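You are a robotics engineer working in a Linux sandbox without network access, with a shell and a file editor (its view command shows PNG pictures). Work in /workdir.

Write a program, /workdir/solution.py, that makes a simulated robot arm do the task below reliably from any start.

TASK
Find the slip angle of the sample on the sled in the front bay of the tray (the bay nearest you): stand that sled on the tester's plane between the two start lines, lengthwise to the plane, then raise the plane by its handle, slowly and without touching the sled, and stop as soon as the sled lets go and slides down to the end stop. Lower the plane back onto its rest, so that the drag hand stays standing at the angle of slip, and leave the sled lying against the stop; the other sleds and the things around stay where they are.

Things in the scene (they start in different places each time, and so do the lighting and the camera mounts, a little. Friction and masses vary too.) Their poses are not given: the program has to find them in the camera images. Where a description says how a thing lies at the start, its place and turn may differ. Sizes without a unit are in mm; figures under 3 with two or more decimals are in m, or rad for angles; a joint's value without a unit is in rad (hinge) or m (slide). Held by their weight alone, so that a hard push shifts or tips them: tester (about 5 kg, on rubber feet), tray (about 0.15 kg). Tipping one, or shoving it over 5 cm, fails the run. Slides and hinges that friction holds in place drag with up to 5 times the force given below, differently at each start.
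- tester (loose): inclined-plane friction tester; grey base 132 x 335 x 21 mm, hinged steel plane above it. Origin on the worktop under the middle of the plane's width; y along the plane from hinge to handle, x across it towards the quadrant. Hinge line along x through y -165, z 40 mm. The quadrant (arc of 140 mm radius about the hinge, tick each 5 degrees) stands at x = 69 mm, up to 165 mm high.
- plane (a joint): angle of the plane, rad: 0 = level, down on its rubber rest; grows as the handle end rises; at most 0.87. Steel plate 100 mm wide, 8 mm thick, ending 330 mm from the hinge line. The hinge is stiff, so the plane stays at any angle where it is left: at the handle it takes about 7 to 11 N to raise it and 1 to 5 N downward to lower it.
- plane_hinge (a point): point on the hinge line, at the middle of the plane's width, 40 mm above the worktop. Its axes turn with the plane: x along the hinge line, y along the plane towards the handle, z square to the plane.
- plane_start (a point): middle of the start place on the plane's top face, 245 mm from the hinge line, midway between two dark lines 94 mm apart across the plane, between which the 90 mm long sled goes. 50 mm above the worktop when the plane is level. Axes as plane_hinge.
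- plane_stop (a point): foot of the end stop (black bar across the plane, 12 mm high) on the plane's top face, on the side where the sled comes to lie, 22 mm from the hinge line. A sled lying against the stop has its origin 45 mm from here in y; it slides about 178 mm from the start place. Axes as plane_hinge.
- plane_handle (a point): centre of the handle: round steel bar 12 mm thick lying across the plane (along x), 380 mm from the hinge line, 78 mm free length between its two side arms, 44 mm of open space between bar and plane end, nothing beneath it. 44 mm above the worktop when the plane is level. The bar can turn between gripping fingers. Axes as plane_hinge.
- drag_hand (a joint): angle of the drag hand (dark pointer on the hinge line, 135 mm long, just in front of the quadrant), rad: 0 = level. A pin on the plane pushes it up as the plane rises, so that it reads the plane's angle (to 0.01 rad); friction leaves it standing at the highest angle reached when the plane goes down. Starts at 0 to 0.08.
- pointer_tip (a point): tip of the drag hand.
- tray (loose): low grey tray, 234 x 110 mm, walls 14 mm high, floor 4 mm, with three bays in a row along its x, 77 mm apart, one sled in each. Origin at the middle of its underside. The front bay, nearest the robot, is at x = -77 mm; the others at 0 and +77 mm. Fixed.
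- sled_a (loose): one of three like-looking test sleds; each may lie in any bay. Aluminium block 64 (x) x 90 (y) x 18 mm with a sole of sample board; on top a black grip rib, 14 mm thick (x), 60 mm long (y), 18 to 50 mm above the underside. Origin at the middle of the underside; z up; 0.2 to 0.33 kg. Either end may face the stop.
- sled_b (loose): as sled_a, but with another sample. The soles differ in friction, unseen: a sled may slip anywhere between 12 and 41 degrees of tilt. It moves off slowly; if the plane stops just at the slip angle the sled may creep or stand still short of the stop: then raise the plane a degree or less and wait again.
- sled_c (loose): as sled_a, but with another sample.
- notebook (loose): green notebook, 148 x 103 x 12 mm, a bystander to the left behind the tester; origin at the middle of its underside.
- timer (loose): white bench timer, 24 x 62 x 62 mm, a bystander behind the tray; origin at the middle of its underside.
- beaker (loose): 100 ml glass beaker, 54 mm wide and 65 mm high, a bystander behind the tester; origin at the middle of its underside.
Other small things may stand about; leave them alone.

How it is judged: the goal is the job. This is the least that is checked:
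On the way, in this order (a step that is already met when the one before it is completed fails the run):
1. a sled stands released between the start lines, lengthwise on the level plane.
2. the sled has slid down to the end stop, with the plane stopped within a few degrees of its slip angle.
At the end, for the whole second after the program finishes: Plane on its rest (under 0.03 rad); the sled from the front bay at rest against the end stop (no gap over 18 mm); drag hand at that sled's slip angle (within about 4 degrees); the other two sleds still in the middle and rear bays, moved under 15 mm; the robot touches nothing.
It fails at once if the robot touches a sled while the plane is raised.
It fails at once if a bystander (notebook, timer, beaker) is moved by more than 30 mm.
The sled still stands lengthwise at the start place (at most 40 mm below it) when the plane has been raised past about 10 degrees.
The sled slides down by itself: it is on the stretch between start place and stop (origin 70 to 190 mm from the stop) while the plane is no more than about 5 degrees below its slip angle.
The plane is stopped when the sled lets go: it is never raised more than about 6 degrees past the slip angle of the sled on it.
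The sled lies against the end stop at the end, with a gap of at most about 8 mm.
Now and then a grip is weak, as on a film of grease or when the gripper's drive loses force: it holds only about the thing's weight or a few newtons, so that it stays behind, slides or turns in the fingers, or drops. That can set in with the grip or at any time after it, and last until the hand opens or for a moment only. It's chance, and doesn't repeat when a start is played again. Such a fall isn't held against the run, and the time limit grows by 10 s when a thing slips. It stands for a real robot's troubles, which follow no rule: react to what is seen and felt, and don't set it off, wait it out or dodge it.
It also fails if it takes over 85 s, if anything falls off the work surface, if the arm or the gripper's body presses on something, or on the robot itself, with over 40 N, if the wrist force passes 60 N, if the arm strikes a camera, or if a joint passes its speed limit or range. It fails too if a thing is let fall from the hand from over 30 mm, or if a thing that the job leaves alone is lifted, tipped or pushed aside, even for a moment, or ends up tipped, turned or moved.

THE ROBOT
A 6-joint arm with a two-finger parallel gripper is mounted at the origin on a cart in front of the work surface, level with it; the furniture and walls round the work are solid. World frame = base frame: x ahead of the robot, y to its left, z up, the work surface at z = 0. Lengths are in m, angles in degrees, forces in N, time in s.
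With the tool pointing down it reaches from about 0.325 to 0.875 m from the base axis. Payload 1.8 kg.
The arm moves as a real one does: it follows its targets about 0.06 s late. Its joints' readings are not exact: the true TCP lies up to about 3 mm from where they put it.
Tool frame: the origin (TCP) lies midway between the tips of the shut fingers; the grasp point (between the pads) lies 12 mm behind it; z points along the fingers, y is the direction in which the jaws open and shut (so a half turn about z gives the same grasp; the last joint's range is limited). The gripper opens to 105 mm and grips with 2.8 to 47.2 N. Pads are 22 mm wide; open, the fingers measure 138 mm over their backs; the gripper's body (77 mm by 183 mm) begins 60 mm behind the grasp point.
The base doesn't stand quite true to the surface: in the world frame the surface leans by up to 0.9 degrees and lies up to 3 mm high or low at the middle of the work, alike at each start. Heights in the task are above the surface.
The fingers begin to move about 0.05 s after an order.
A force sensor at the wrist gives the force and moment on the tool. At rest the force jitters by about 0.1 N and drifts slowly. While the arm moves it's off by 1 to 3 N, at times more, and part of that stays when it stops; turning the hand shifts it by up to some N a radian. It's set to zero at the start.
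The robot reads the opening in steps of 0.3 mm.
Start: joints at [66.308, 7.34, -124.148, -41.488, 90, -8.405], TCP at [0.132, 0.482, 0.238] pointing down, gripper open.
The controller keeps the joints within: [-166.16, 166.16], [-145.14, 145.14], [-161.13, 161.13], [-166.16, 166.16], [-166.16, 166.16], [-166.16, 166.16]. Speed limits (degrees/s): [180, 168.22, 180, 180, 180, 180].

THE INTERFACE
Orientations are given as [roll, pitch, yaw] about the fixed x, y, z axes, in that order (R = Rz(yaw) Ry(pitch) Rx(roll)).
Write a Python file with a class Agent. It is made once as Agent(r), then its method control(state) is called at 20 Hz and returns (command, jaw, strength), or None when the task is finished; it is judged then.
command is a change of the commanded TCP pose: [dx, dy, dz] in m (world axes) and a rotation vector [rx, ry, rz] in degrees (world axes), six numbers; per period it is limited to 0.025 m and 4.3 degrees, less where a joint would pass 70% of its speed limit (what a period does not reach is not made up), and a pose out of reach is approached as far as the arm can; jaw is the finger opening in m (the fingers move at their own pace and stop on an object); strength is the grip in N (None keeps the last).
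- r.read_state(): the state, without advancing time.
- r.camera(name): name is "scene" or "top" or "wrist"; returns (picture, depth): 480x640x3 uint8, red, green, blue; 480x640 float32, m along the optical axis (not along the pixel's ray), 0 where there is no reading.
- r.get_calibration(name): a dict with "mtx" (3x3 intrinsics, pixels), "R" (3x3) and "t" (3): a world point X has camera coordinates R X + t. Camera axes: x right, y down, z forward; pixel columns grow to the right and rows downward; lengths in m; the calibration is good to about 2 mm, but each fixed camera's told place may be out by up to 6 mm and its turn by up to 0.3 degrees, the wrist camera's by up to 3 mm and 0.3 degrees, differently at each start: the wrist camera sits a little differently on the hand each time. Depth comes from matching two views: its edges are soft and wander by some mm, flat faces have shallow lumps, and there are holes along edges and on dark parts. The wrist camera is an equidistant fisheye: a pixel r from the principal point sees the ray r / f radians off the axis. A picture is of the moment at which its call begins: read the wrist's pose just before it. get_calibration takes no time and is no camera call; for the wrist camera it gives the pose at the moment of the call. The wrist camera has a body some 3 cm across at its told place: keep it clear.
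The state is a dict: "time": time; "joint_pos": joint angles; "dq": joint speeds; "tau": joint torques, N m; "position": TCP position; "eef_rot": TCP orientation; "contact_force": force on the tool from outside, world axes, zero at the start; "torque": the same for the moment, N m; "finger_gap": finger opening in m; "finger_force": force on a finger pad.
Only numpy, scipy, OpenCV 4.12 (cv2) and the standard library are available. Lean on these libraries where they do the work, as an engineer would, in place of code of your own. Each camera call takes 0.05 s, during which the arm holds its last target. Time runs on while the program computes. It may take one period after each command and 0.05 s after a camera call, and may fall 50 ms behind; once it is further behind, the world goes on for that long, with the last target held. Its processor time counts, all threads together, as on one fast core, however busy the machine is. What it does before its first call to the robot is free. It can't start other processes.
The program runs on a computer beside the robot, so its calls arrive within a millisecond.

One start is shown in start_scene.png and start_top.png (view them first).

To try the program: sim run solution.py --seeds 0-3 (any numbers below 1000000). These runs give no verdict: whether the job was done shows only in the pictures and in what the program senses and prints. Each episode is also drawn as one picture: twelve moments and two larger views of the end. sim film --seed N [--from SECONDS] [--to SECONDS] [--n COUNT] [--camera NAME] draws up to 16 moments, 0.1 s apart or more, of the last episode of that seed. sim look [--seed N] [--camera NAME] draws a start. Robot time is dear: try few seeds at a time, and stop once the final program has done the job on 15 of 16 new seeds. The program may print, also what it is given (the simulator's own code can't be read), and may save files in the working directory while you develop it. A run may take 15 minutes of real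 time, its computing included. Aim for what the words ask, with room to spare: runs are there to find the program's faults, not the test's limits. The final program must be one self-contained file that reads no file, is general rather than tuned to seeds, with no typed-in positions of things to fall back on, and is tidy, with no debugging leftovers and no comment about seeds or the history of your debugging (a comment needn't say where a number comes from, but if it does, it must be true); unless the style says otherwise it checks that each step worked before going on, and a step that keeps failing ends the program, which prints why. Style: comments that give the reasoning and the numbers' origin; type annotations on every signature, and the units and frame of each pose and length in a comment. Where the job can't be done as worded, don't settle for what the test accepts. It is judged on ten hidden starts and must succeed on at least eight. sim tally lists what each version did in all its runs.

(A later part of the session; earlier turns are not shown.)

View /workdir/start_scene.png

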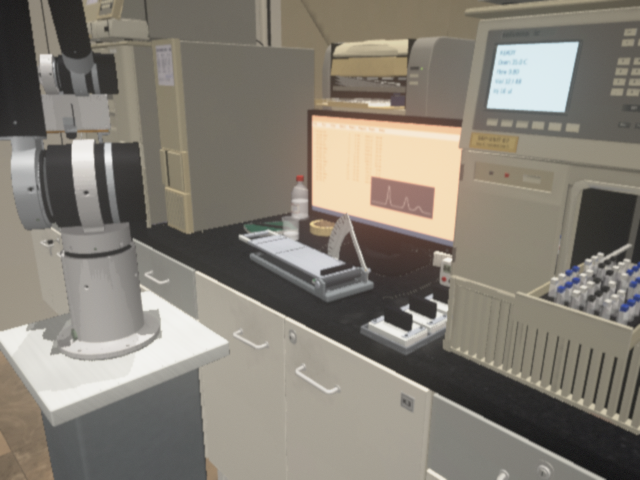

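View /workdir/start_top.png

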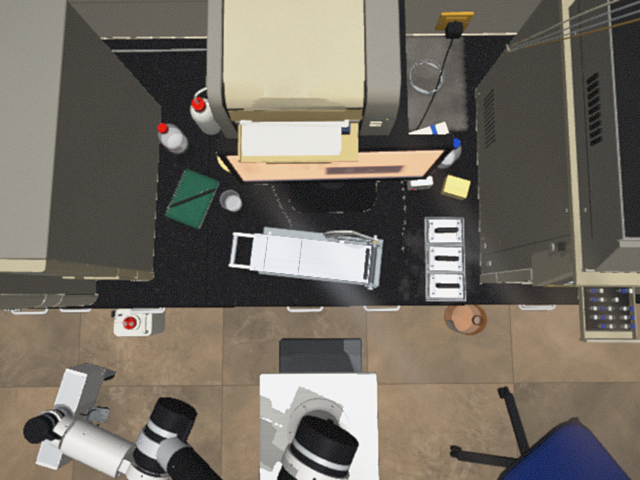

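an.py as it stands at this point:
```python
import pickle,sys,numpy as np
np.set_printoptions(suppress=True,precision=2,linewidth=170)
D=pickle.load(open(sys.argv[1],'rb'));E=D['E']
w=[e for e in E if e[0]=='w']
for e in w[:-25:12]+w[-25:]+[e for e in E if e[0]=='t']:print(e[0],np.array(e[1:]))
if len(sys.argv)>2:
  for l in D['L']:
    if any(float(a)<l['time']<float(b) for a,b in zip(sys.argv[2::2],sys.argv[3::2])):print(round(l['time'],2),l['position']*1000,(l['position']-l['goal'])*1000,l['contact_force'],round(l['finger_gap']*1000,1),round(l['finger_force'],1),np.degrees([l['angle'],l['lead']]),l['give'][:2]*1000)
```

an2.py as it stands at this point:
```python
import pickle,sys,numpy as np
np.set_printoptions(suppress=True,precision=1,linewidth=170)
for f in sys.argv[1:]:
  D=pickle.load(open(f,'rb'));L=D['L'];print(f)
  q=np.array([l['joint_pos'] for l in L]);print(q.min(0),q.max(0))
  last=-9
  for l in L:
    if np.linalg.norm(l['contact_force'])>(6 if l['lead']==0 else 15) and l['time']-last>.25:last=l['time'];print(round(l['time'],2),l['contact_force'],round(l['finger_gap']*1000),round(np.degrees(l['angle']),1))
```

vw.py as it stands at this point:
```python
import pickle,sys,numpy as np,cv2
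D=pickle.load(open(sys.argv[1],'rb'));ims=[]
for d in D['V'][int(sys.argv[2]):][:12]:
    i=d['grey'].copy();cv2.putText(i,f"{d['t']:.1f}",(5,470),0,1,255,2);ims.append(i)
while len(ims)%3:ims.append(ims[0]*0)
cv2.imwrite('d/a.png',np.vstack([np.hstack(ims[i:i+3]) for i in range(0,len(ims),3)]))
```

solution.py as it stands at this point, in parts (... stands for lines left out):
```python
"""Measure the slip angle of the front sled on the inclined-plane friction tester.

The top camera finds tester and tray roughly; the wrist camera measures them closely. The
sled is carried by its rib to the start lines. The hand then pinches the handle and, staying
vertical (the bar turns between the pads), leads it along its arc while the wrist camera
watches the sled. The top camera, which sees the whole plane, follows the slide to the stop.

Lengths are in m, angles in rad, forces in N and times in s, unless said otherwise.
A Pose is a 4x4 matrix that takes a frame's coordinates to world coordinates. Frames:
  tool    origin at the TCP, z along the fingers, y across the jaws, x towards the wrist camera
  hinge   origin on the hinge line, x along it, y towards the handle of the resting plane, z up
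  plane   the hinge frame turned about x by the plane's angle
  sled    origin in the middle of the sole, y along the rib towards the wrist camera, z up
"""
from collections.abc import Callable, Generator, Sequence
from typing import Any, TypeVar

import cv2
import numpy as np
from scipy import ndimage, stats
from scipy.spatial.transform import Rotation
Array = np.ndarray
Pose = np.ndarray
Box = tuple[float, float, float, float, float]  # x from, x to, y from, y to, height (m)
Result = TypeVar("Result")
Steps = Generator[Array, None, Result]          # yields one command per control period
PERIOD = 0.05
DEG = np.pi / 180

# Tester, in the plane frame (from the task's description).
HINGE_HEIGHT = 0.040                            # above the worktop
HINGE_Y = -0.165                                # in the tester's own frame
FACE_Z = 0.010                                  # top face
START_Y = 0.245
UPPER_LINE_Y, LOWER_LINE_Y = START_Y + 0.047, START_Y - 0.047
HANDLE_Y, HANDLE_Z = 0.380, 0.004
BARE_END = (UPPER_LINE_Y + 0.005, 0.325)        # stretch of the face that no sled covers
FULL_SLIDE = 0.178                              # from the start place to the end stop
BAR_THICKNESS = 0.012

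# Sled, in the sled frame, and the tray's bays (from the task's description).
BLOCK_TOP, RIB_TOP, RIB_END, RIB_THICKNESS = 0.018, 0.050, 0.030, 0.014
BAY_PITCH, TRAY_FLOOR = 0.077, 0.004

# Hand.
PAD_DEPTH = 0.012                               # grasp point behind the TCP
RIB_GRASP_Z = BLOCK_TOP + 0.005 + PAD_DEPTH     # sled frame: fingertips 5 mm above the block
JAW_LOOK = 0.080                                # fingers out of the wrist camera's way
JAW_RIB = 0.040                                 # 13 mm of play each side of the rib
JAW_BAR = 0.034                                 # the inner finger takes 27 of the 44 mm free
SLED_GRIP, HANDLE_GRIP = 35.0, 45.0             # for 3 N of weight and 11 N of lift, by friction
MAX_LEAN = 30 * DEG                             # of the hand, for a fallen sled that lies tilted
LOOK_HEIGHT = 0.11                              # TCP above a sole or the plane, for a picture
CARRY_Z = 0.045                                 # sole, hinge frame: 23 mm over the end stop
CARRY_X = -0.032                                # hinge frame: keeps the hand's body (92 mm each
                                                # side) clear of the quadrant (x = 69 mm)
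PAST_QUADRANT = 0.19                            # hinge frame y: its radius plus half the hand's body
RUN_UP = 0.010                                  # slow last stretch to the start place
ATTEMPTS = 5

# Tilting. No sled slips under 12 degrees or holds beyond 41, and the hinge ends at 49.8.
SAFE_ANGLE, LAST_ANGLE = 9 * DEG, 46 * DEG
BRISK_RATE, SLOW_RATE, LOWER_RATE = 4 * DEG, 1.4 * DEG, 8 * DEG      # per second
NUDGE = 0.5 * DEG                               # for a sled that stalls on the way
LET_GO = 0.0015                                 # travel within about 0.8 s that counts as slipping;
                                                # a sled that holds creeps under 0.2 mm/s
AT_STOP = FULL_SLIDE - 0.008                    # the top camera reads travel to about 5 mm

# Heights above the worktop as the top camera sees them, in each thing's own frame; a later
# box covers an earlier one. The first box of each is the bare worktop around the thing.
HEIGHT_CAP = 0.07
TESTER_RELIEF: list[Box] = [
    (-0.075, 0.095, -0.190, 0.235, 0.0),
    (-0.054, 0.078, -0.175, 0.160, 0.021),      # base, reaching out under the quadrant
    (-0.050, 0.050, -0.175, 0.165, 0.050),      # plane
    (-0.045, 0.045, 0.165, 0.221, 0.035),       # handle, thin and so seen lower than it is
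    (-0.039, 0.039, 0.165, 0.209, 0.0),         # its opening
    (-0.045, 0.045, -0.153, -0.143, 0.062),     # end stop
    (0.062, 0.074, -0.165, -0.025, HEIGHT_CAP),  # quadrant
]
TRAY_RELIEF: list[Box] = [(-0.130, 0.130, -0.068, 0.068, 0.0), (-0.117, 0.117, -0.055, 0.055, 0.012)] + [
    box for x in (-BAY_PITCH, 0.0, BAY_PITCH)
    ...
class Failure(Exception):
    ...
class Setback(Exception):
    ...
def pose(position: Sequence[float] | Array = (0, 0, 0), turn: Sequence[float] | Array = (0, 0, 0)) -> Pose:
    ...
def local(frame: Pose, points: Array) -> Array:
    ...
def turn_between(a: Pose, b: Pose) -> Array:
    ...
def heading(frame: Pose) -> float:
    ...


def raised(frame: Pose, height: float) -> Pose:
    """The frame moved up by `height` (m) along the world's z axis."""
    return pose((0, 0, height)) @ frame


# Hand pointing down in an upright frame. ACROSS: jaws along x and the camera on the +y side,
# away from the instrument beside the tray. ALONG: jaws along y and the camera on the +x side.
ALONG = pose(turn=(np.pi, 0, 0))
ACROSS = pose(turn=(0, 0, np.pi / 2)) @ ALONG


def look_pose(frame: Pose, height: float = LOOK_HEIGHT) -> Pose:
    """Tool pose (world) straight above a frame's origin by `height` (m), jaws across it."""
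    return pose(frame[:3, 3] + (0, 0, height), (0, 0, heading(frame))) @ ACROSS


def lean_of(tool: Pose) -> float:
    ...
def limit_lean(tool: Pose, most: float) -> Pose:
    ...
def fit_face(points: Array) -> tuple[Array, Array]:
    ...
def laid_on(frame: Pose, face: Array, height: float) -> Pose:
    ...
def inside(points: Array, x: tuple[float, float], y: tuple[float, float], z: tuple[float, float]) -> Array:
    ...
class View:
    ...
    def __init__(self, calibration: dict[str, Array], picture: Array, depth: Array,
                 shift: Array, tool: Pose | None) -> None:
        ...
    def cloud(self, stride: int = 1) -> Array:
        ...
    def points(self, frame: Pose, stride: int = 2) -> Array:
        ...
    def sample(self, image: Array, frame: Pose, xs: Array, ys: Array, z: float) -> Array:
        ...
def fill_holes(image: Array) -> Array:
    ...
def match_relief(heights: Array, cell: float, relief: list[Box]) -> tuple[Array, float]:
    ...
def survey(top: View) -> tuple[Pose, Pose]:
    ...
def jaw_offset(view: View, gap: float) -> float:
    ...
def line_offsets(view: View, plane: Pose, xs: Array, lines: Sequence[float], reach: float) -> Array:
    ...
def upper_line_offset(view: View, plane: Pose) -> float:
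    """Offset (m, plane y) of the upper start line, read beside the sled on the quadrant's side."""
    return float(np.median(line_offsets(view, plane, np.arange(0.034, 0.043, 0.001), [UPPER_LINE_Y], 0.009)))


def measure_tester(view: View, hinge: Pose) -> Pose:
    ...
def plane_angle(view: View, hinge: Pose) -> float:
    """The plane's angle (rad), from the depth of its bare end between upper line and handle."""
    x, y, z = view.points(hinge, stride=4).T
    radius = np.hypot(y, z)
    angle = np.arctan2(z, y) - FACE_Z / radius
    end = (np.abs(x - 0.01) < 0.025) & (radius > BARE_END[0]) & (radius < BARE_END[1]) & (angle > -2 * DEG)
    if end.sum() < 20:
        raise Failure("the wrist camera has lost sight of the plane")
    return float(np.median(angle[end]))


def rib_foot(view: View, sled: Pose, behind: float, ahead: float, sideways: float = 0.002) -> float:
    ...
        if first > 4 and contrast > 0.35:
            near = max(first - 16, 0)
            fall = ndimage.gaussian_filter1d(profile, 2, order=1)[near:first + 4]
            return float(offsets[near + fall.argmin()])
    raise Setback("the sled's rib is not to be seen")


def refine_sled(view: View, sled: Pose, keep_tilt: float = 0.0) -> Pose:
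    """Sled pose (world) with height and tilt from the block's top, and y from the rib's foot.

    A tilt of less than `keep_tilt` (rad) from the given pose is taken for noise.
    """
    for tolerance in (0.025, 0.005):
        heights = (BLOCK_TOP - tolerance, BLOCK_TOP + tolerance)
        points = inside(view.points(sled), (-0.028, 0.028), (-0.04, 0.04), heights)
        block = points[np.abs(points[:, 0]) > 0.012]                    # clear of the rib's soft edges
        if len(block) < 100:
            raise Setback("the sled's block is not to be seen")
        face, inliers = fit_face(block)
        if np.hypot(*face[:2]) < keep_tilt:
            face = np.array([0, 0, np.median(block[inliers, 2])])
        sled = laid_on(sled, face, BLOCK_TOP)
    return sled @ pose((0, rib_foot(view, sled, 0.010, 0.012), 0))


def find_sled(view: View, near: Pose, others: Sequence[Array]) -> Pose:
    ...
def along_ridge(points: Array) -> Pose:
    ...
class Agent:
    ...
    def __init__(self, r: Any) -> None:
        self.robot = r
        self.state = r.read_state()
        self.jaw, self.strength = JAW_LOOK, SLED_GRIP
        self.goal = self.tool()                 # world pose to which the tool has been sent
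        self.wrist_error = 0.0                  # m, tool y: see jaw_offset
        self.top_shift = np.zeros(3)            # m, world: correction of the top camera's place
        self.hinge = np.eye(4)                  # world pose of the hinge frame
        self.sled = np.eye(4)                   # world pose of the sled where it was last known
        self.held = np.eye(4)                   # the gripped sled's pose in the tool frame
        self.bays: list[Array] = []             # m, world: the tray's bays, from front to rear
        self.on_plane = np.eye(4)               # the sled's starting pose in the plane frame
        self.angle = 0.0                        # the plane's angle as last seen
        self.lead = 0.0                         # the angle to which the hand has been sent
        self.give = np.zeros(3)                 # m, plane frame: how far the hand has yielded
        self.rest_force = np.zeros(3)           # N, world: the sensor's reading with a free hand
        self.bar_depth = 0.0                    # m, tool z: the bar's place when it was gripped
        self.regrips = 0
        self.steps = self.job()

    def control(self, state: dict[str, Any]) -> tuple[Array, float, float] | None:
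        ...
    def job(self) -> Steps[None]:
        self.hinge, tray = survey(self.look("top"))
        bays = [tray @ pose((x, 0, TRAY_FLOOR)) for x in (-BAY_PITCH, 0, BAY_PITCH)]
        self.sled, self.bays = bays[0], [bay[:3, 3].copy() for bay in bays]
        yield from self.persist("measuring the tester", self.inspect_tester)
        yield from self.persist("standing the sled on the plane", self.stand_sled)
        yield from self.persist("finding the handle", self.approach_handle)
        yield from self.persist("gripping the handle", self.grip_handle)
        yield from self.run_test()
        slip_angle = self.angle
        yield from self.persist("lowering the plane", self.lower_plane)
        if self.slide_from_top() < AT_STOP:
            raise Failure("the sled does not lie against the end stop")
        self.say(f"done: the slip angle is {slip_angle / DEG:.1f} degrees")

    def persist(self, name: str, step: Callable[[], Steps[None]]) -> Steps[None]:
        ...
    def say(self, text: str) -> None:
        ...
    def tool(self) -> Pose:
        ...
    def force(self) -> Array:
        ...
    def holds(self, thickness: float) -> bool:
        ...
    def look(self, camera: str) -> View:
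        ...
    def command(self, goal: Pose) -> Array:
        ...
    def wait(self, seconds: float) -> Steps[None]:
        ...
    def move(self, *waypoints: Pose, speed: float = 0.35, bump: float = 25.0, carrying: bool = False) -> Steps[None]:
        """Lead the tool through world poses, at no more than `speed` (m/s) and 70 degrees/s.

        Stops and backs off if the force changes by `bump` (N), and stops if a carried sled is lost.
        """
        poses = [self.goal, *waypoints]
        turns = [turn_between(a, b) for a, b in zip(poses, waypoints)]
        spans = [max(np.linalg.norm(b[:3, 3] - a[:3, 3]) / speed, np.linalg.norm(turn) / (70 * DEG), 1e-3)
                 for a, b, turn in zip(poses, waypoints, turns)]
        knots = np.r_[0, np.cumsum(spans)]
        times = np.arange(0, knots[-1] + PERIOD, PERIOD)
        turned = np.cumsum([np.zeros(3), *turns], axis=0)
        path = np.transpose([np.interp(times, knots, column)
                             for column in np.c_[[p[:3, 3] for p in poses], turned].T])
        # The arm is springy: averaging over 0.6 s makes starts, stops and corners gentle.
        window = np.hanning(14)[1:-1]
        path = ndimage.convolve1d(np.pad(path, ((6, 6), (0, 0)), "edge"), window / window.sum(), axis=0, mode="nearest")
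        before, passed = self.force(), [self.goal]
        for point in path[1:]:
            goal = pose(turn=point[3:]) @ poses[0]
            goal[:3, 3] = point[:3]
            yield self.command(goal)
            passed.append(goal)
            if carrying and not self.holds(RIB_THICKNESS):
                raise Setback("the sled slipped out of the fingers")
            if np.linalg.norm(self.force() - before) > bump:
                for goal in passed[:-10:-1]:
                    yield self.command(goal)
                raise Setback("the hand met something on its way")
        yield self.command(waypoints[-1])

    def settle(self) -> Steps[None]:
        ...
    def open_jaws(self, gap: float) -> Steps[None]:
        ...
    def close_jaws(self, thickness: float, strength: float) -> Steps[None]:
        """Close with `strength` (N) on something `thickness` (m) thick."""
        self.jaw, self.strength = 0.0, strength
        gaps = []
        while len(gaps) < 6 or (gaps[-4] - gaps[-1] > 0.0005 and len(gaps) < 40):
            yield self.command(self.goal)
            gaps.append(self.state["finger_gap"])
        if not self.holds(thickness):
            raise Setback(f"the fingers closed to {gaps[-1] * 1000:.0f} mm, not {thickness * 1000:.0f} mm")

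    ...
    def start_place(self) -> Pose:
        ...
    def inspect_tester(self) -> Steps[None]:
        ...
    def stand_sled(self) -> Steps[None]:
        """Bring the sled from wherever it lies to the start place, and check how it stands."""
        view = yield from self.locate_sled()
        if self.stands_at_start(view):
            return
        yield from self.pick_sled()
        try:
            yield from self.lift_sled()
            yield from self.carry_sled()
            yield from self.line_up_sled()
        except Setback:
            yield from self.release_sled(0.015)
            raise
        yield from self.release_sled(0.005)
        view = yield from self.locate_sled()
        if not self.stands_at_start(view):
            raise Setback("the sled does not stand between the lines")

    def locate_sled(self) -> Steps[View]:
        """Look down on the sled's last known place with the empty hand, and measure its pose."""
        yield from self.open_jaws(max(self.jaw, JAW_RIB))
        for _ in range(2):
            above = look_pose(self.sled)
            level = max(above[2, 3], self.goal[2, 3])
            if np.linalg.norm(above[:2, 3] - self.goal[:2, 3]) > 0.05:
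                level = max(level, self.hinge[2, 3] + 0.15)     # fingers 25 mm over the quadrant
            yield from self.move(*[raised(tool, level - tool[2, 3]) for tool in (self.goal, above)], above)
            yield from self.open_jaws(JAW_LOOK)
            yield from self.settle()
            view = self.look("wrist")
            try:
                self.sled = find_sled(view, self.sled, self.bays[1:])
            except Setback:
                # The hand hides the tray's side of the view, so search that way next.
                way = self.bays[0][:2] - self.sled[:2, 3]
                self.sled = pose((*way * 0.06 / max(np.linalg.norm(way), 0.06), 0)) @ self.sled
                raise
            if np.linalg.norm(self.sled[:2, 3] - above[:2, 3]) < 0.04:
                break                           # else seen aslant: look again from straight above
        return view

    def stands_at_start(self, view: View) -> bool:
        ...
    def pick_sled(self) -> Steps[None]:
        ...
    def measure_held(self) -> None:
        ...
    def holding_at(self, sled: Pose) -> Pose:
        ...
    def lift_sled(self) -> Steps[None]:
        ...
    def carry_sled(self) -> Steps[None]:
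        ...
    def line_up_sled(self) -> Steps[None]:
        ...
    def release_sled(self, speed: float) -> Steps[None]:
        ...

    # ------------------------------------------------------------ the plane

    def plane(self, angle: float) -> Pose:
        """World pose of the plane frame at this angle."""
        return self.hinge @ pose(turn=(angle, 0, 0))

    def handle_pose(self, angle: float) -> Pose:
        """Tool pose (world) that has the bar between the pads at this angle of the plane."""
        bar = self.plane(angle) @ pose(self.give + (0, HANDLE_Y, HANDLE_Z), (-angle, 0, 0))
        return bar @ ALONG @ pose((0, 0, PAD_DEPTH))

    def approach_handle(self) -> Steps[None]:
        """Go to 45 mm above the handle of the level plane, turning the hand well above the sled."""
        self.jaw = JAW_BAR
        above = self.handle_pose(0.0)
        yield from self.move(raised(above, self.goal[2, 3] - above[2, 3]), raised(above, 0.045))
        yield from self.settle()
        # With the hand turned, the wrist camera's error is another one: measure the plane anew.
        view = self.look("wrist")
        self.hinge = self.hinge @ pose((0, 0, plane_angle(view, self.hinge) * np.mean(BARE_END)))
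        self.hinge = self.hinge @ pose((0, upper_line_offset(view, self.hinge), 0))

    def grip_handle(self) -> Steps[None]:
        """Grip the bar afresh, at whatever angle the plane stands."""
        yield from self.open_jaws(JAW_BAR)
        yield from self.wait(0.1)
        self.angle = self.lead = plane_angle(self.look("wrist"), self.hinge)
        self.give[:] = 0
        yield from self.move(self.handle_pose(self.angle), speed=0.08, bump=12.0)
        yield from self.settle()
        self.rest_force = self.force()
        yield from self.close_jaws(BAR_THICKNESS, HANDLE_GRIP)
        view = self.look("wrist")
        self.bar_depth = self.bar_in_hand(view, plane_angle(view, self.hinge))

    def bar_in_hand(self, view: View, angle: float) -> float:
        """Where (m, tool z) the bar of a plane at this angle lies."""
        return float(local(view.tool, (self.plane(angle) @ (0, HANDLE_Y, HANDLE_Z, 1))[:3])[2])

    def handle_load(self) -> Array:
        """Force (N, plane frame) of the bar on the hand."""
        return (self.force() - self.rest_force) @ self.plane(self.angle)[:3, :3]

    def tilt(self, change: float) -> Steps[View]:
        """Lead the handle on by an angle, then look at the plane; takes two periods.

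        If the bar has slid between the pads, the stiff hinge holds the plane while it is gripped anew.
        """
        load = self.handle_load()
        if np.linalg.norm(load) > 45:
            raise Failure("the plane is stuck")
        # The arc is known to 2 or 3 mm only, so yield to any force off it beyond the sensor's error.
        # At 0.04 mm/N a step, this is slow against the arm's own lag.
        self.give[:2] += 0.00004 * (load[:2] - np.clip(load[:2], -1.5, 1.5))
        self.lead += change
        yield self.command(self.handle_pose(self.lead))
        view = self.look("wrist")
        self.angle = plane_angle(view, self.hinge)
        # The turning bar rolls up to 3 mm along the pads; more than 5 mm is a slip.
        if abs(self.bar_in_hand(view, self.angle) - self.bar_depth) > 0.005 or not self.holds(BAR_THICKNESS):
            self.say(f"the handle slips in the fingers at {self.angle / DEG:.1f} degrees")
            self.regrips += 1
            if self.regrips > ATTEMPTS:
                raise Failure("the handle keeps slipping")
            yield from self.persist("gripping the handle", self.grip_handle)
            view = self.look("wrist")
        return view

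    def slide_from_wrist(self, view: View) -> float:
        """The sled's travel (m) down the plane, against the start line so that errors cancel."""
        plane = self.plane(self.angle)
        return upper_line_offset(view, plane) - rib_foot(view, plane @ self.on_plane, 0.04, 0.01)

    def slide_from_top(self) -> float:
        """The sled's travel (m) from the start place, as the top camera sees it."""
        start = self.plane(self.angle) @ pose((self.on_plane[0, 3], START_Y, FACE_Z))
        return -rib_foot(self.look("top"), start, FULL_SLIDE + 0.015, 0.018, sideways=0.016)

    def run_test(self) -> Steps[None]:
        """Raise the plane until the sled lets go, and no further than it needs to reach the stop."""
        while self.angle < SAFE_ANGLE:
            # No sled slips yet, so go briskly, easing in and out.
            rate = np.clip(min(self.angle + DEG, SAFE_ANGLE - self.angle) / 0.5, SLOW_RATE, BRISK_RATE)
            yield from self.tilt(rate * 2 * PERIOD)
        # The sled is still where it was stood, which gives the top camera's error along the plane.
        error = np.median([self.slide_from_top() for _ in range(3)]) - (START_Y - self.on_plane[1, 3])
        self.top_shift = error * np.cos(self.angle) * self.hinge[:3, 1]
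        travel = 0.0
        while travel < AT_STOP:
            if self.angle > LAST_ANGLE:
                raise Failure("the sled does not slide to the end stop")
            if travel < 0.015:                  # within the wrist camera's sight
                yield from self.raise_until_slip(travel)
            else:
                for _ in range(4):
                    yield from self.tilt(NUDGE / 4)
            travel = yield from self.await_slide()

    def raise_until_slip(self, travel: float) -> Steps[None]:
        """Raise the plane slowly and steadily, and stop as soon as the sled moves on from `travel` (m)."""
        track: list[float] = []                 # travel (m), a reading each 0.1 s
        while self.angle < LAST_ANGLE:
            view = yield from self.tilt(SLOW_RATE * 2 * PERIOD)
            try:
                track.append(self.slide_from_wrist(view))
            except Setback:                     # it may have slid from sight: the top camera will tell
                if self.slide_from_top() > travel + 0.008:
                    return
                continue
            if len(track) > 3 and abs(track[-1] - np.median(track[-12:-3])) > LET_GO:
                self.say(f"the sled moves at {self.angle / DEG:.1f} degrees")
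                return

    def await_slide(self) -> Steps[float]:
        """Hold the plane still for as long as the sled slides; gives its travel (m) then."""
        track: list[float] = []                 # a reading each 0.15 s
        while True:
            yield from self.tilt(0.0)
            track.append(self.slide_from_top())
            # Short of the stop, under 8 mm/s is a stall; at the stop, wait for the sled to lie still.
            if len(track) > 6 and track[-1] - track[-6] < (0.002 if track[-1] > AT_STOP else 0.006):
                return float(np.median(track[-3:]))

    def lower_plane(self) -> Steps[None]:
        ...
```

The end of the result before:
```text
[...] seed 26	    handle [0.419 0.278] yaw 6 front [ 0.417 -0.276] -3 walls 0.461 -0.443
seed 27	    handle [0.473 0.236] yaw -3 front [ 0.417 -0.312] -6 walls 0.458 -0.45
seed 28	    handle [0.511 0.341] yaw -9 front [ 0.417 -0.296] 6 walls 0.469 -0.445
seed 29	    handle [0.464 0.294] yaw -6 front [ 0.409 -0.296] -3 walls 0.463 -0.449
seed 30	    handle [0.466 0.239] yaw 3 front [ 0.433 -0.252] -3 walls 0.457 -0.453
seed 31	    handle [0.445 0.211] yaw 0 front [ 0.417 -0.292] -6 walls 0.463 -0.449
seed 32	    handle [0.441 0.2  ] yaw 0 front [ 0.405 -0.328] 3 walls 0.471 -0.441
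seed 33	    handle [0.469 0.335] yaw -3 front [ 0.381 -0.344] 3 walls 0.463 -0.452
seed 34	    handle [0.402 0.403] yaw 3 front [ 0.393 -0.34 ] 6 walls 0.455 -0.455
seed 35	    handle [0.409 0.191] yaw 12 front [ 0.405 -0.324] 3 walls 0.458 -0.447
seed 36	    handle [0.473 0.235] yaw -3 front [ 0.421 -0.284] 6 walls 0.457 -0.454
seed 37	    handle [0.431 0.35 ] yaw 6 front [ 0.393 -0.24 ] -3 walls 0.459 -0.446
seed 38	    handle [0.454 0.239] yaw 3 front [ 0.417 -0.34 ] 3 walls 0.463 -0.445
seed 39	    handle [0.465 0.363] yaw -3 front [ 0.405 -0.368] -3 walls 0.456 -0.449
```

```bash
cd /workdir; cp solution.py d/v_bar.py; python3 - <<'E'
s=open('solution.py').read()
def rep(a,b):
    global s
    assert s.count(a)==1,a
    s=s.replace(a,b)
def span(a,b,new):
    global s
    i=s.index(a);j=s.index(b,i) if b else len(s);s=s[:i]+new+s[j:]
span("sled is carried by its rib","Lengths are in m","""sled is carried by its rib to the start lines. The hand then pinches the handle and, staying
vertical (the handle turns between the pads), leads it along its arc while the wrist camera
watches the sled. The top camera, which sees the rest of the plane, follows the slide to the stop.

The handle is gripped by its front side arm. Its bar can lie within 50 mm of the instrument
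on the left, and with the jaws across the bar the hand's body would need 92 mm there.

""")
span("HANDLE_Y, HANDLE_Z","BARE_END","STOP_Y = 0.022\n")
span("BAR_THICKNESS = 0.012\n","\n# Sled, in the sled","""# The handle's front side arm is a rod 8 mm thick (seen by the wrist camera), so its axis lies 4 mm
# outside the 78 mm free length. It is gripped midway between the plane's end and the bar.
HANDLE = np.array([-0.043, 0.352, 0.004])
HANDLE_THICKNESS = 0.008
""")
rep("JAW_BAR = 0.034                                 # the inner finger takes 27 of the 44 mm free","JAW_HANDLE = 0.030                              # 11 mm of play each side of the side arm")
s=s.replace("JAW_BAR","JAW_HANDLE").replace("BAR_THICKNESS","HANDLE_THICKNESS").replace("bar_depth","grip_depth").replace("bar_in_hand","handle_in_hand")
rep("35.0, 45.0             # for 3 N of weight and 11 N of lift","35.0, 40.0             # for 3 N of weight and 12 N of lift")
rep("4 * DEG, 1.4 * DEG, 8 * DEG ","4 * DEG, 1.5 * DEG, 8 * DEG ")
rep("NUDGE = 0.5 * DEG ","NUDGE = 0.6 * DEG ")
rep("AT_STOP = ","HIDDEN_SLIDE = 0.035                            # travel that the hand can hide from the top camera\nAT_STOP = ")
span("# Hand pointing down in an upright frame.","def look_pose","""# Tool poses in an upright frame: pointing down, jaws along x. The wrist camera is kept away from
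# the instruments at either end of the work: on the +y side for the sled, the -y side for the handle.
FOR_SLED = pose(turn=(0, 0, np.pi / 2)) @ pose(turn=(np.pi, 0, 0))
FOR_HANDLE = pose(turn=(0, 0, -np.pi / 2)) @ pose(turn=(np.pi, 0, 0))


""")
s=s.replace("@ ACROSS","@ FOR_SLED")
rep("""read beside the sled on the quadrant's side.""","""read in front of the sled.""")
rep("np.arange(0.034, 0.043, 0.001)","np.arange(-0.044, -0.035, 0.001)")
rep("(np.abs(x - 0.01) < 0.025)","(np.abs(x) < 0.03)")
rep('''def refine_sled(''','''def top_camera_error(top: View, hinge: Pose) -> float:
    """How far (m, hinge y) the top camera misplaces the end stop of the empty, level plane."""
    # The black stop on the plane makes the same kind of edge as a rib on its block.
    return rib_foot(top, hinge @ pose((0, STOP_Y - RIB_END, FACE_Z - BLOCK_TOP)), 0.016, 0.025, sideways=0.016)


def refine_sled(''')
rep("""        self.hinge, tray = survey(self.look("top"))
""","""        top = self.look("top")
        self.hinge, tray = survey(top)
""")
rep("""        yield from self.persist("standing the sled""","""        self.top_shift = -top_camera_error(top, self.hinge) * self.hinge[:3, 1]
        yield from self.persist("standing the sled""")
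rep("# m, tool z: the bar's place when it was gripped","# m, tool z: the handle's place when it was gripped")
rep("        self.regrips = 0\n","        self.regrips = 0                        # times the handle has slipped\n")
rep("and 70 degrees/s","and 80 degrees/s");rep("(70 * DEG)","(80 * DEG)")
rep("""        self.jaw, self.strength = 0.0, strength
        gaps = []
        while len(gaps) < 6 or""","""        self.strength = strength
        while self.jaw > thickness - 0.004:     # at 60 mm/s: a knock could start the sled sliding
            self.jaw = max(min(self.jaw, thickness + 0.012) - 0.003, 0.0)
            yield self.command(self.goal)
        self.jaw = 0.0
        gaps = []
        while len(gaps) < 4 or""")
rep('''        view = yield from self.locate_sled()
        if self.stands_at_start(view):
            return
        yield from self.pick_sled()
''','''        if not self.sled_located:
            view = yield from self.locate_sled()
            if self.stands_at_start(view):
                return
        self.sled_located = False
        yield from self.pick_sled()
''')
rep('''seen aslant: look again from straight above
        return view''','''seen aslant: look again from straight above
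        self.sled_located = True
        return view''')
rep("        self.held = np.eye(4) ","        self.sled_located = False               # whether that was seen, and not touched since\n        self.held = np.eye(4) ")
span("    def handle_pose","    def grip_handle",'''    def handle_pose(self, angle: float) -> Pose:
        """Tool pose (world) that has the handle between the pads at this angle of the plane."""
        return self.plane(angle) @ pose(HANDLE + self.give, (-angle, 0, 0)) @ FOR_HANDLE @ pose((0, 0, PAD_DEPTH))

    def turn_hand(self) -> Steps[None]:
        """Make the half turn from sled to handle above the start place, where there is room for it."""
        self.jaw = JAW_HANDLE
        above = look_pose(self.start_place())
        # Clockwise from above, in two quarters: the last joint's range ends the other way round.
        yield from self.move(*[above @ pose(turn=(0, 0, turn)) for turn in (np.pi / 2, np.pi)])

    def approach_handle(self) -> Steps[None]:
        """Go to 45 mm above the handle of the level plane, passing well over the sled."""
        above = self.handle_pose(0.0)
        yield from self.move(raised(above, self.goal[2, 3] - above[2, 3]), raised(above, 0.045), speed=0.25)
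        yield from self.settle()
        # With the hand turned, the wrist camera's error is another one: measure the plane anew.
        view = self.look("wrist")
        self.hinge = self.hinge @ pose((0, 0, plane_angle(view, self.hinge) * np.mean(BARE_END)))
        self.hinge = self.hinge @ pose((0, upper_line_offset(view, self.hinge), 0))

''')
rep('''        yield from self.persist("finding the handle"''','''        yield from self.turn_hand()
        yield from self.persist("finding the handle"''')
rep("Grip the bar afresh","Grip the handle afresh")
rep("the bar of a plane at this angle lies","the handle of a plane at this angle lies")
rep("(self.plane(angle) @ (0, HANDLE_Y, HANDLE_Z, 1))[:3]","(self.plane(angle) @ pose(HANDLE))[:3, 3]")
rep("of the bar on the hand","of the handle on the hand");rep("If the bar has slid","If the handle has slid")
rep("The turning bar rolls up to 3 mm along the pads; more than 5 mm is a slip.","The turning handle creeps a little between the pads; more than 5 mm is a slip.")
span("    def slide_from_top","    def await_slide",'''    def slide_from_top(self) -> float:
        """The sled's travel (m) from the start place by the top camera; HIDDEN_SLIDE if it is less."""
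        start = self.plane(self.angle) @ pose((self.on_plane[0, 3], START_Y, FACE_Z))
        try:
            return -rib_foot(self.look("top"), start, FULL_SLIDE + 0.015, -HIDDEN_SLIDE, sideways=0.016)
        except Setback:                         # the searched stretch begins on the rib
            return HIDDEN_SLIDE

    def run_test(self) -> Steps[None]:
        """Raise the plane until the sled lets go, and no further than it needs to reach the stop."""
        while self.angle < SAFE_ANGLE:
            # No sled slips yet, so go briskly, easing in and out.
            rate = np.clip(min(self.angle + DEG, SAFE_ANGLE - self.angle) / 0.5, SLOW_RATE, BRISK_RATE)
            yield from self.tilt(rate * 2 * PERIOD)
        travel = 0.0
        while travel < AT_STOP:
            if self.angle > LAST_ANGLE:
                raise Failure("the sled does not slide to the end stop")
            if travel <= HIDDEN_SLIDE:
                yield from self.raise_until_slip()
            else:
                # By the angle seen, not the one ordered: the arm takes up to a degree of slack first.
                stalled = self.angle
                while self.angle < stalled + NUDGE:
                    yield from self.tilt(SLOW_RATE * 2 * PERIOD)
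            travel = yield from self.await_slide()

    def raise_until_slip(self) -> Steps[None]:
        """Raise the plane slowly and steadily, and stop as soon as the sled moves."""
        track: list[float] = []                 # travel (m), a reading each 0.1 s
        for step in itertools.count(1):
            view = yield from self.tilt(SLOW_RATE * 2 * PERIOD)
            with contextlib.suppress(Setback):
                track.append(self.slide_from_wrist(view))
            moves = len(track) > 3 and abs(track[-1] - np.median(track[-12:-3])) > LET_GO
            # Each degree, the top camera makes sure that the sled has not gone unnoticed.
            if moves or (step % 7 == 0 and self.slide_from_top() > HIDDEN_SLIDE + 0.005):
                self.say(f"the sled moves at {self.angle / DEG:.1f} degrees")
                return
            if self.angle > LAST_ANGLE:
                raise Failure("the sled does not slip")

''')
rep("from collections.abc","import contextlib\nimport itertools\nfrom collections.abc")
rep("            if len(track) > 6 and","            if len(track) > 7 and")
open('solution.py','w').write(s)
d=open('dev.py').read().replace("bar_depth","grip_depth").replace("bar_in_hand","handle_in_hand")
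open('dev.py','w').write(d)
E
grep -n "bar\b\|ALONG\|ACROSS\|HANDLE_Y" solution.py
cat > an4.py <<'E'
from solution import *
import pickle,glob
o=[]
for f in glob.glob('d/s_*.pkl'):
    v=View(*pickle.load(open(f,'rb')),np.zeros(3),None);h,t=survey(v);e=top_camera_error(v,h)
    o.append([e]+[top_camera_error(v,h@pose((dx,dy,0)))+dy-e for dx,dy in((.008,.013),(-.008,-.013))])
print((np.array(o).T*1000).round(1))
E
python3 an4.py; sim run dev.py --seeds 34; sim run dev.py --seeds 25
```

```text
8:The handle is gripped by its front side arm. Its bar can lie within 50 mm of the instrument
9:on the left, and with the jaws across the bar the hand's body would need 92 mm there.
47:# outside the 78 mm free length. It is gripped midway between the plane's end and the bar.
[[ -0.5   1.   -0.3   0.5  -5.5   2.5  -1.8   1.2  -0.    4.7   0.2   1.
    0.7   0.5   1.5   0.5   3.5  -0.    0.5   1.7   0.2   1.7  -0.    1.5
   -2.8  -1.3   1.    3.    0.2   0.5  -0. ]
 [ -0.   -1.5  -0.    0.2   0.2  -0.   -0.   -0.   -0.   -0.   -0.    0.2
    0.5  -0.   -0.    1.   -0.   -0.3   0.7  -0.3  -0.   -0.   -0.   -0.
   -0.   -1.    1.    0.2  -0.   -0.   -0. ]
 [  0.   -0.7  -0.5   0.3   0.5   0.5  -0.5   0.3   0.  -42.   -0.2   0.
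    1.    0.   -0.2   0.3   0.    0.3   0.    0.    0.    0.3  -1.    0.5
    1.3  -1.    1.5   0.    0.5   0.    0. ]]
seed 34: ran (45.28 s, 0.63 s of it while the program computed)
  peaks (forces smoothed over 0.04 s; joint_speed as a share of its limit): {'wrist_N': 24.27, 'joint_speed': 0.45}
  printed:
     17.4 s  the sled stands +0.2 mm along and +1.1 mm across from the start place
     35.5 s  the sled moves at 20.0 degrees
     43.9 s  done: the slip angle is 20.2 degrees
    /workdir/d/r426_23.pkl wrist_err -0.7 top [-0.3  4.7 -0.1]
seed 34 drawn, picture: /workdir/pics/film_56_34.png
1 run
seed 25: ran (43.68 s, 0.38 s of it while the program computed)
  peaks (forces smoothed over 0.04 s; joint_speed as a share of its limit): {'wrist_N': 25.93, 'joint_speed': 0.45}
  printed:
     16.1 s  the sled stands +0.5 mm along and -0.2 mm across from the start place
     33.8 s  the sled moves at 19.9 degrees
     42.3 s  done: the slip angle is 20.0 degrees
    /workdir/d/r453_-212.pkl wrist_err -1.4 top [ 0.1  2.7 -0. ]
seed 25 drawn, picture: /workdir/pics/film_57_25.png
1 run
```

View /workdir/pics/film_56_34.png

```bash
cd /workdir; python3 an.py d/r426_23.pkl | cut -c1-70; python3 an2.py d/r426_23.pkl d/r453_-212.pkl; python3 - <<'E'
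import pickle
D=pickle.load(open('d/r426_23.pkl','rb'));print([round(l['finger_gap']*1000,1) for l in D['L'] if l['time']>22][::25])
E
python3 vw.py d/r426_23.pkl 6; cat > an5.py <<'E'
from solution import *
import pickle,glob
for i,f in enumerate(glob.glob('d/s_*.pkl')):
  if i in(4,9,0,1):
    v=View(*pickle.load(open(f,'rb')),np.zeros(3),None);h,t=survey(v)
    print(f,v.sample(v.grey,h,np.arange(-.016,.016,.002),np.arange(.05,-.03,-.002),.01).mean(1).astype(int).tolist())
E
python3 an5.py
```

View /workdir/d/a.png

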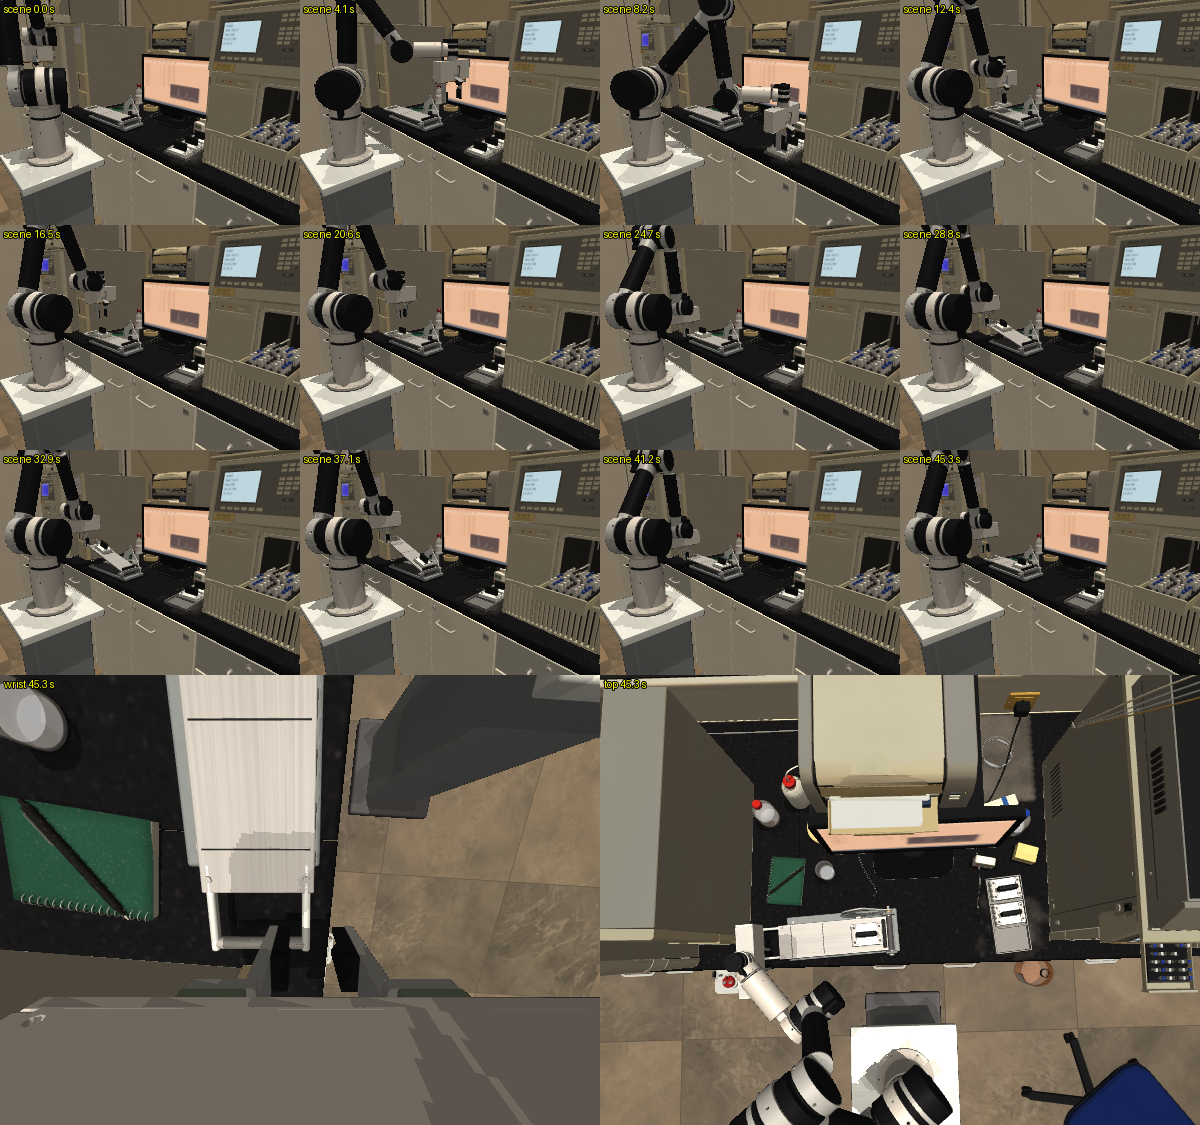

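```text
w [ 27.48   9.15   9.39   0.25   1.71   3.15   3.12 -11.59]
w [ 28.73  10.79  11.19   0.5    1.87   2.74   3.26 -11.37]
w [ 30.03  12.42  12.99   0.5    2.16   3.91   2.92 -11.17]
w [ 31.33  14.    14.79   0.5    2.36   5.25   3.31 -11.49]
w [ 32.58  15.6   16.59   0.5    2.54  -5.9    0.85 -11.67]
w [ 32.93  16.04  17.04   0.5    2.62  -5.27  -2.4  -11.57]
w [ 33.03  16.2   17.19   0.5    2.63  -5.44  -2.88 -11.52]
w [ 33.13  16.36  17.34   0.5    2.64  -5.48  -3.21 -11.54]
w [ 33.23  16.5   17.49   0.5    2.72  -6.26  -3.16 -11.31]
w [ 33.33  16.67  17.64   0.5    2.66  -5.82  -4.24 -11.53]
w [ 33.48  16.84  17.79   0.5    2.72  -6.75  -4.5  -11.72]
w [ 33.58  16.96  17.94   0.75   2.78  -6.83  -5.26 -11.63]
w [ 33.68  17.13  18.09   0.5    2.8   -6.98  -5.97 -11.7 ]
w [ 33.78  17.29  18.24   0.25   2.86  -8.32  -7.26 -12.  ]
w [ 33.88  17.46  18.39   0.5    2.85  -8.87  -7.23 -11.73]
w [ 33.98  17.63  18.54   0.5    2.89  -9.27  -7.5  -11.2 ]
w [ 34.08  17.81  18.69   0.5    2.94  -8.87  -8.81 -11.73]
w [ 34.23  17.99  18.84   0.75   2.92  -7.09  -7.75 -11.53]
w [ 34.33  18.14  18.99   0.5    2.89  -6.18  -7.77 -11.47]
w [ 34.43  18.33  19.14   0.75   2.94  -7.43  -4.8  -11.37]
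w [ 34.53  18.52  19.29   0.75   2.9   -6.51  -4.17 -11.22]
w [ 34.63  18.69  19.44   0.75   2.87  -5.93  -4.44 -11.56]
w [ 34.73  18.84  19.59   0.75   3.    -5.38  -4.32 -11.45]
w [ 34.83  19.01  19.74   0.75   2.99  -5.35  -4.25 -11.61]
w [ 34.98  19.21  19.89   0.75   2.98  -4.65  -1.11 -11.52]
w [ 35.08  19.36  20.04   0.75   3.02  -4.77  -0.57 -11.62]
w [ 35.18  19.53  20.19   0.75   3.03  -3.98  -1.68 -11.78]
w [ 35.28  19.69  20.34   0.75   3.02  -3.55   0.12 -11.39]
w [ 35.38  19.86  20.49   1.25   3.03  -2.65   0.28 -10.72]
w [ 35.48  20.02  20.64   2.5    3.02  -2.33   1.2  -11.4 ]
t [ 28.13   9.96  10.29  35.     0.     3.47   2.3  -11.31]
t [ 28.88  10.93  11.34  35.     0.     3.29   3.   -11.17]
t [ 29.63  11.88  12.39  35.     0.     3.79   2.99 -11.7 ]
t [ 30.38  12.84  13.44  35.     0.     4.64   3.76 -11.25]
t [ 31.13  13.78  14.49  35.     0.     5.48   4.22 -11.2 ]
t [ 31.88  14.66  15.54  35.     0.     3.63   2.56 -11.64]
t [ 32.63  15.6   16.59  35.     0.    -5.64   0.28 -11.6 ]
t [ 33.38  16.67  17.64  35.     0.    -5.83  -4.42 -11.52]
t [ 34.13  17.81  18.69  35.     0.    -9.83  -5.82 -11.56]
t [ 34.88  19.01  19.74  35.     0.    -4.93  -3.83 -11.35]
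t [ 35.63  20.17  20.64  35.     0.    -2.96   0.23 -11.15]
t [ 35.78  20.18  20.64  35.     0.    -2.99   0.62 -11.06]
t [ 35.93  20.18  20.64  35.     0.    -0.96   3.58 -10.14]
t [ 36.08  20.18  20.64  39.5    0.    -1.03   3.45 -10.03]
t [ 36.23  20.18  20.64  56.5    0.    -1.02   3.35 -10.04]
t [ 36.38  20.17  20.64  74.25   0.    -0.98   3.46 -10.  ]
t [36.53 20.19 20.64 97.    0.   -1.04  3.41 -9.97]
t [ 36.68  20.16  20.64 120.     0.    -1.08   3.42  -9.81]
t [ 36.83  20.19  20.64 148.5    0.    -0.99   3.47  -9.8 ]
t [ 36.98  20.18  20.64 177.75   0.    -1.11   3.4   -9.78]
t [ 37.13  20.19  20.64 185.25   0.    -1.66   3.58  -8.61]
t [ 37.28  20.18  20.64 185.5    0.    -1.61   3.58  -8.71]
t [ 37.43  20.18  20.64 185.5    0.    -1.58   3.62  -8.54]
t [ 37.58  20.18  20.64 185.25   0.    -1.62   3.63  -8.65]
t [ 37.73  20.18  20.64 185.25   0.    -1.61   3.59  -8.59]
t [ 37.88  20.19  20.64 185.25   0.    -1.6    3.66  -8.68]
t [ 43.93  -0.    -0.29 179.5    0.     0.01   0.32  -0.2 ]
d/r426_23.pkl
[ -49.     2.1 -151.1  -84.1   88.4 -144.9] [  66.3   44.4 -124.2  -41.5   90.4  125.7]
24.98 [ -5.1 -10.5 -11.5] 8 0.8
25.38 [ -0.7  -8.5 -12.9] 8 2.4
25.78 [  3.1  -7.7 -12.5] 8 4.0
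26.08 [  6.6  -8.6 -12.5] 8 5.2
26.38 [  8.6  -8.6 -12.5] 8 6.4
33.78 [ -7.8  -4.2 -13.7] 8 17.3
34.08 [ -8.2  -5.6 -13.9] 8 17.8
38.48 [-19.7   7.2   7.6] 8 19.7
38.78 [-14.    1.2   6.2] 8 18.2
42.48 [-1.8 -7.5 15.6] 8 -0.0
d/r453_-212.pkl
[ -49.9   -1.9 -146.5  -95.2   88.9 -145.8] [  66.3   43.3 -124.2  -41.5   90.2  103.4]
23.83 [ -2.1  -9.  -12.3] 8 2.7
24.13 [ -0.3 -11.3 -12.7] 8 3.9
25.83 [  9.3   4.2 -11.3] 8 9.1
26.13 [ 12.6   4.7 -11. ] 8 9.4
36.53 [-14.6   7.1   6.3] 8 19.9
36.83 [-18.2  14.6  10.4] 8 19.2
39.13 [13.5  4.4  5.2] 8 3.0
40.83 [-2.1 -6.1 17. ] 8 -0.0
[30.0, 30.0, 7.8, 7.8, 7.8, 7.8, 7.8, 7.8, 7.8, 30.0]
d/s_510_340.pkl [240, 240, 240, 240, 240, 240, 240, 240, 239, 240, 241, 243, 241, 202, 133, 74, 59, 79, 130, 186, 197, 143, 96, 84, 95, 98, 91, 84, 96, 131, 164, 180, 183, 183, 181, 168, 133, 84, 45, 31]
d/s_409_190.pkl [215, 215, 214, 214, 214, 214, 214, 214, 214, 214, 215, 215, 207, 173, 118, 81, 69, 71, 87, 111, 124, 111, 109, 113, 114, 108, 100, 108, 137, 169, 180, 180, 173, 148, 105, 71, 59, 61, 63, 64]
d/s_472_363.pkl [236, 236, 236, 236, 236, 236, 236, 236, 236, 236, 237, 237, 237, 239, 240, 233, 172, 103, 56, 65, 113, 175, 219, 168, 115, 86, 99, 105, 103, 95, 98, 128, 167, 194, 200, 201, 201, 195, 169, 122]
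d/s_428_188.pkl [221, 221, 221, 221, 221, 222, 221, 222, 225, 225, 206, 142, 82, 56, 60, 77, 111, 142, 124, 97, 88, 94, 97, 95, 101, 126, 162, 183, 187, 186, 177, 143, 90, 47, 34, 35, 37, 36, 35, 35]
```

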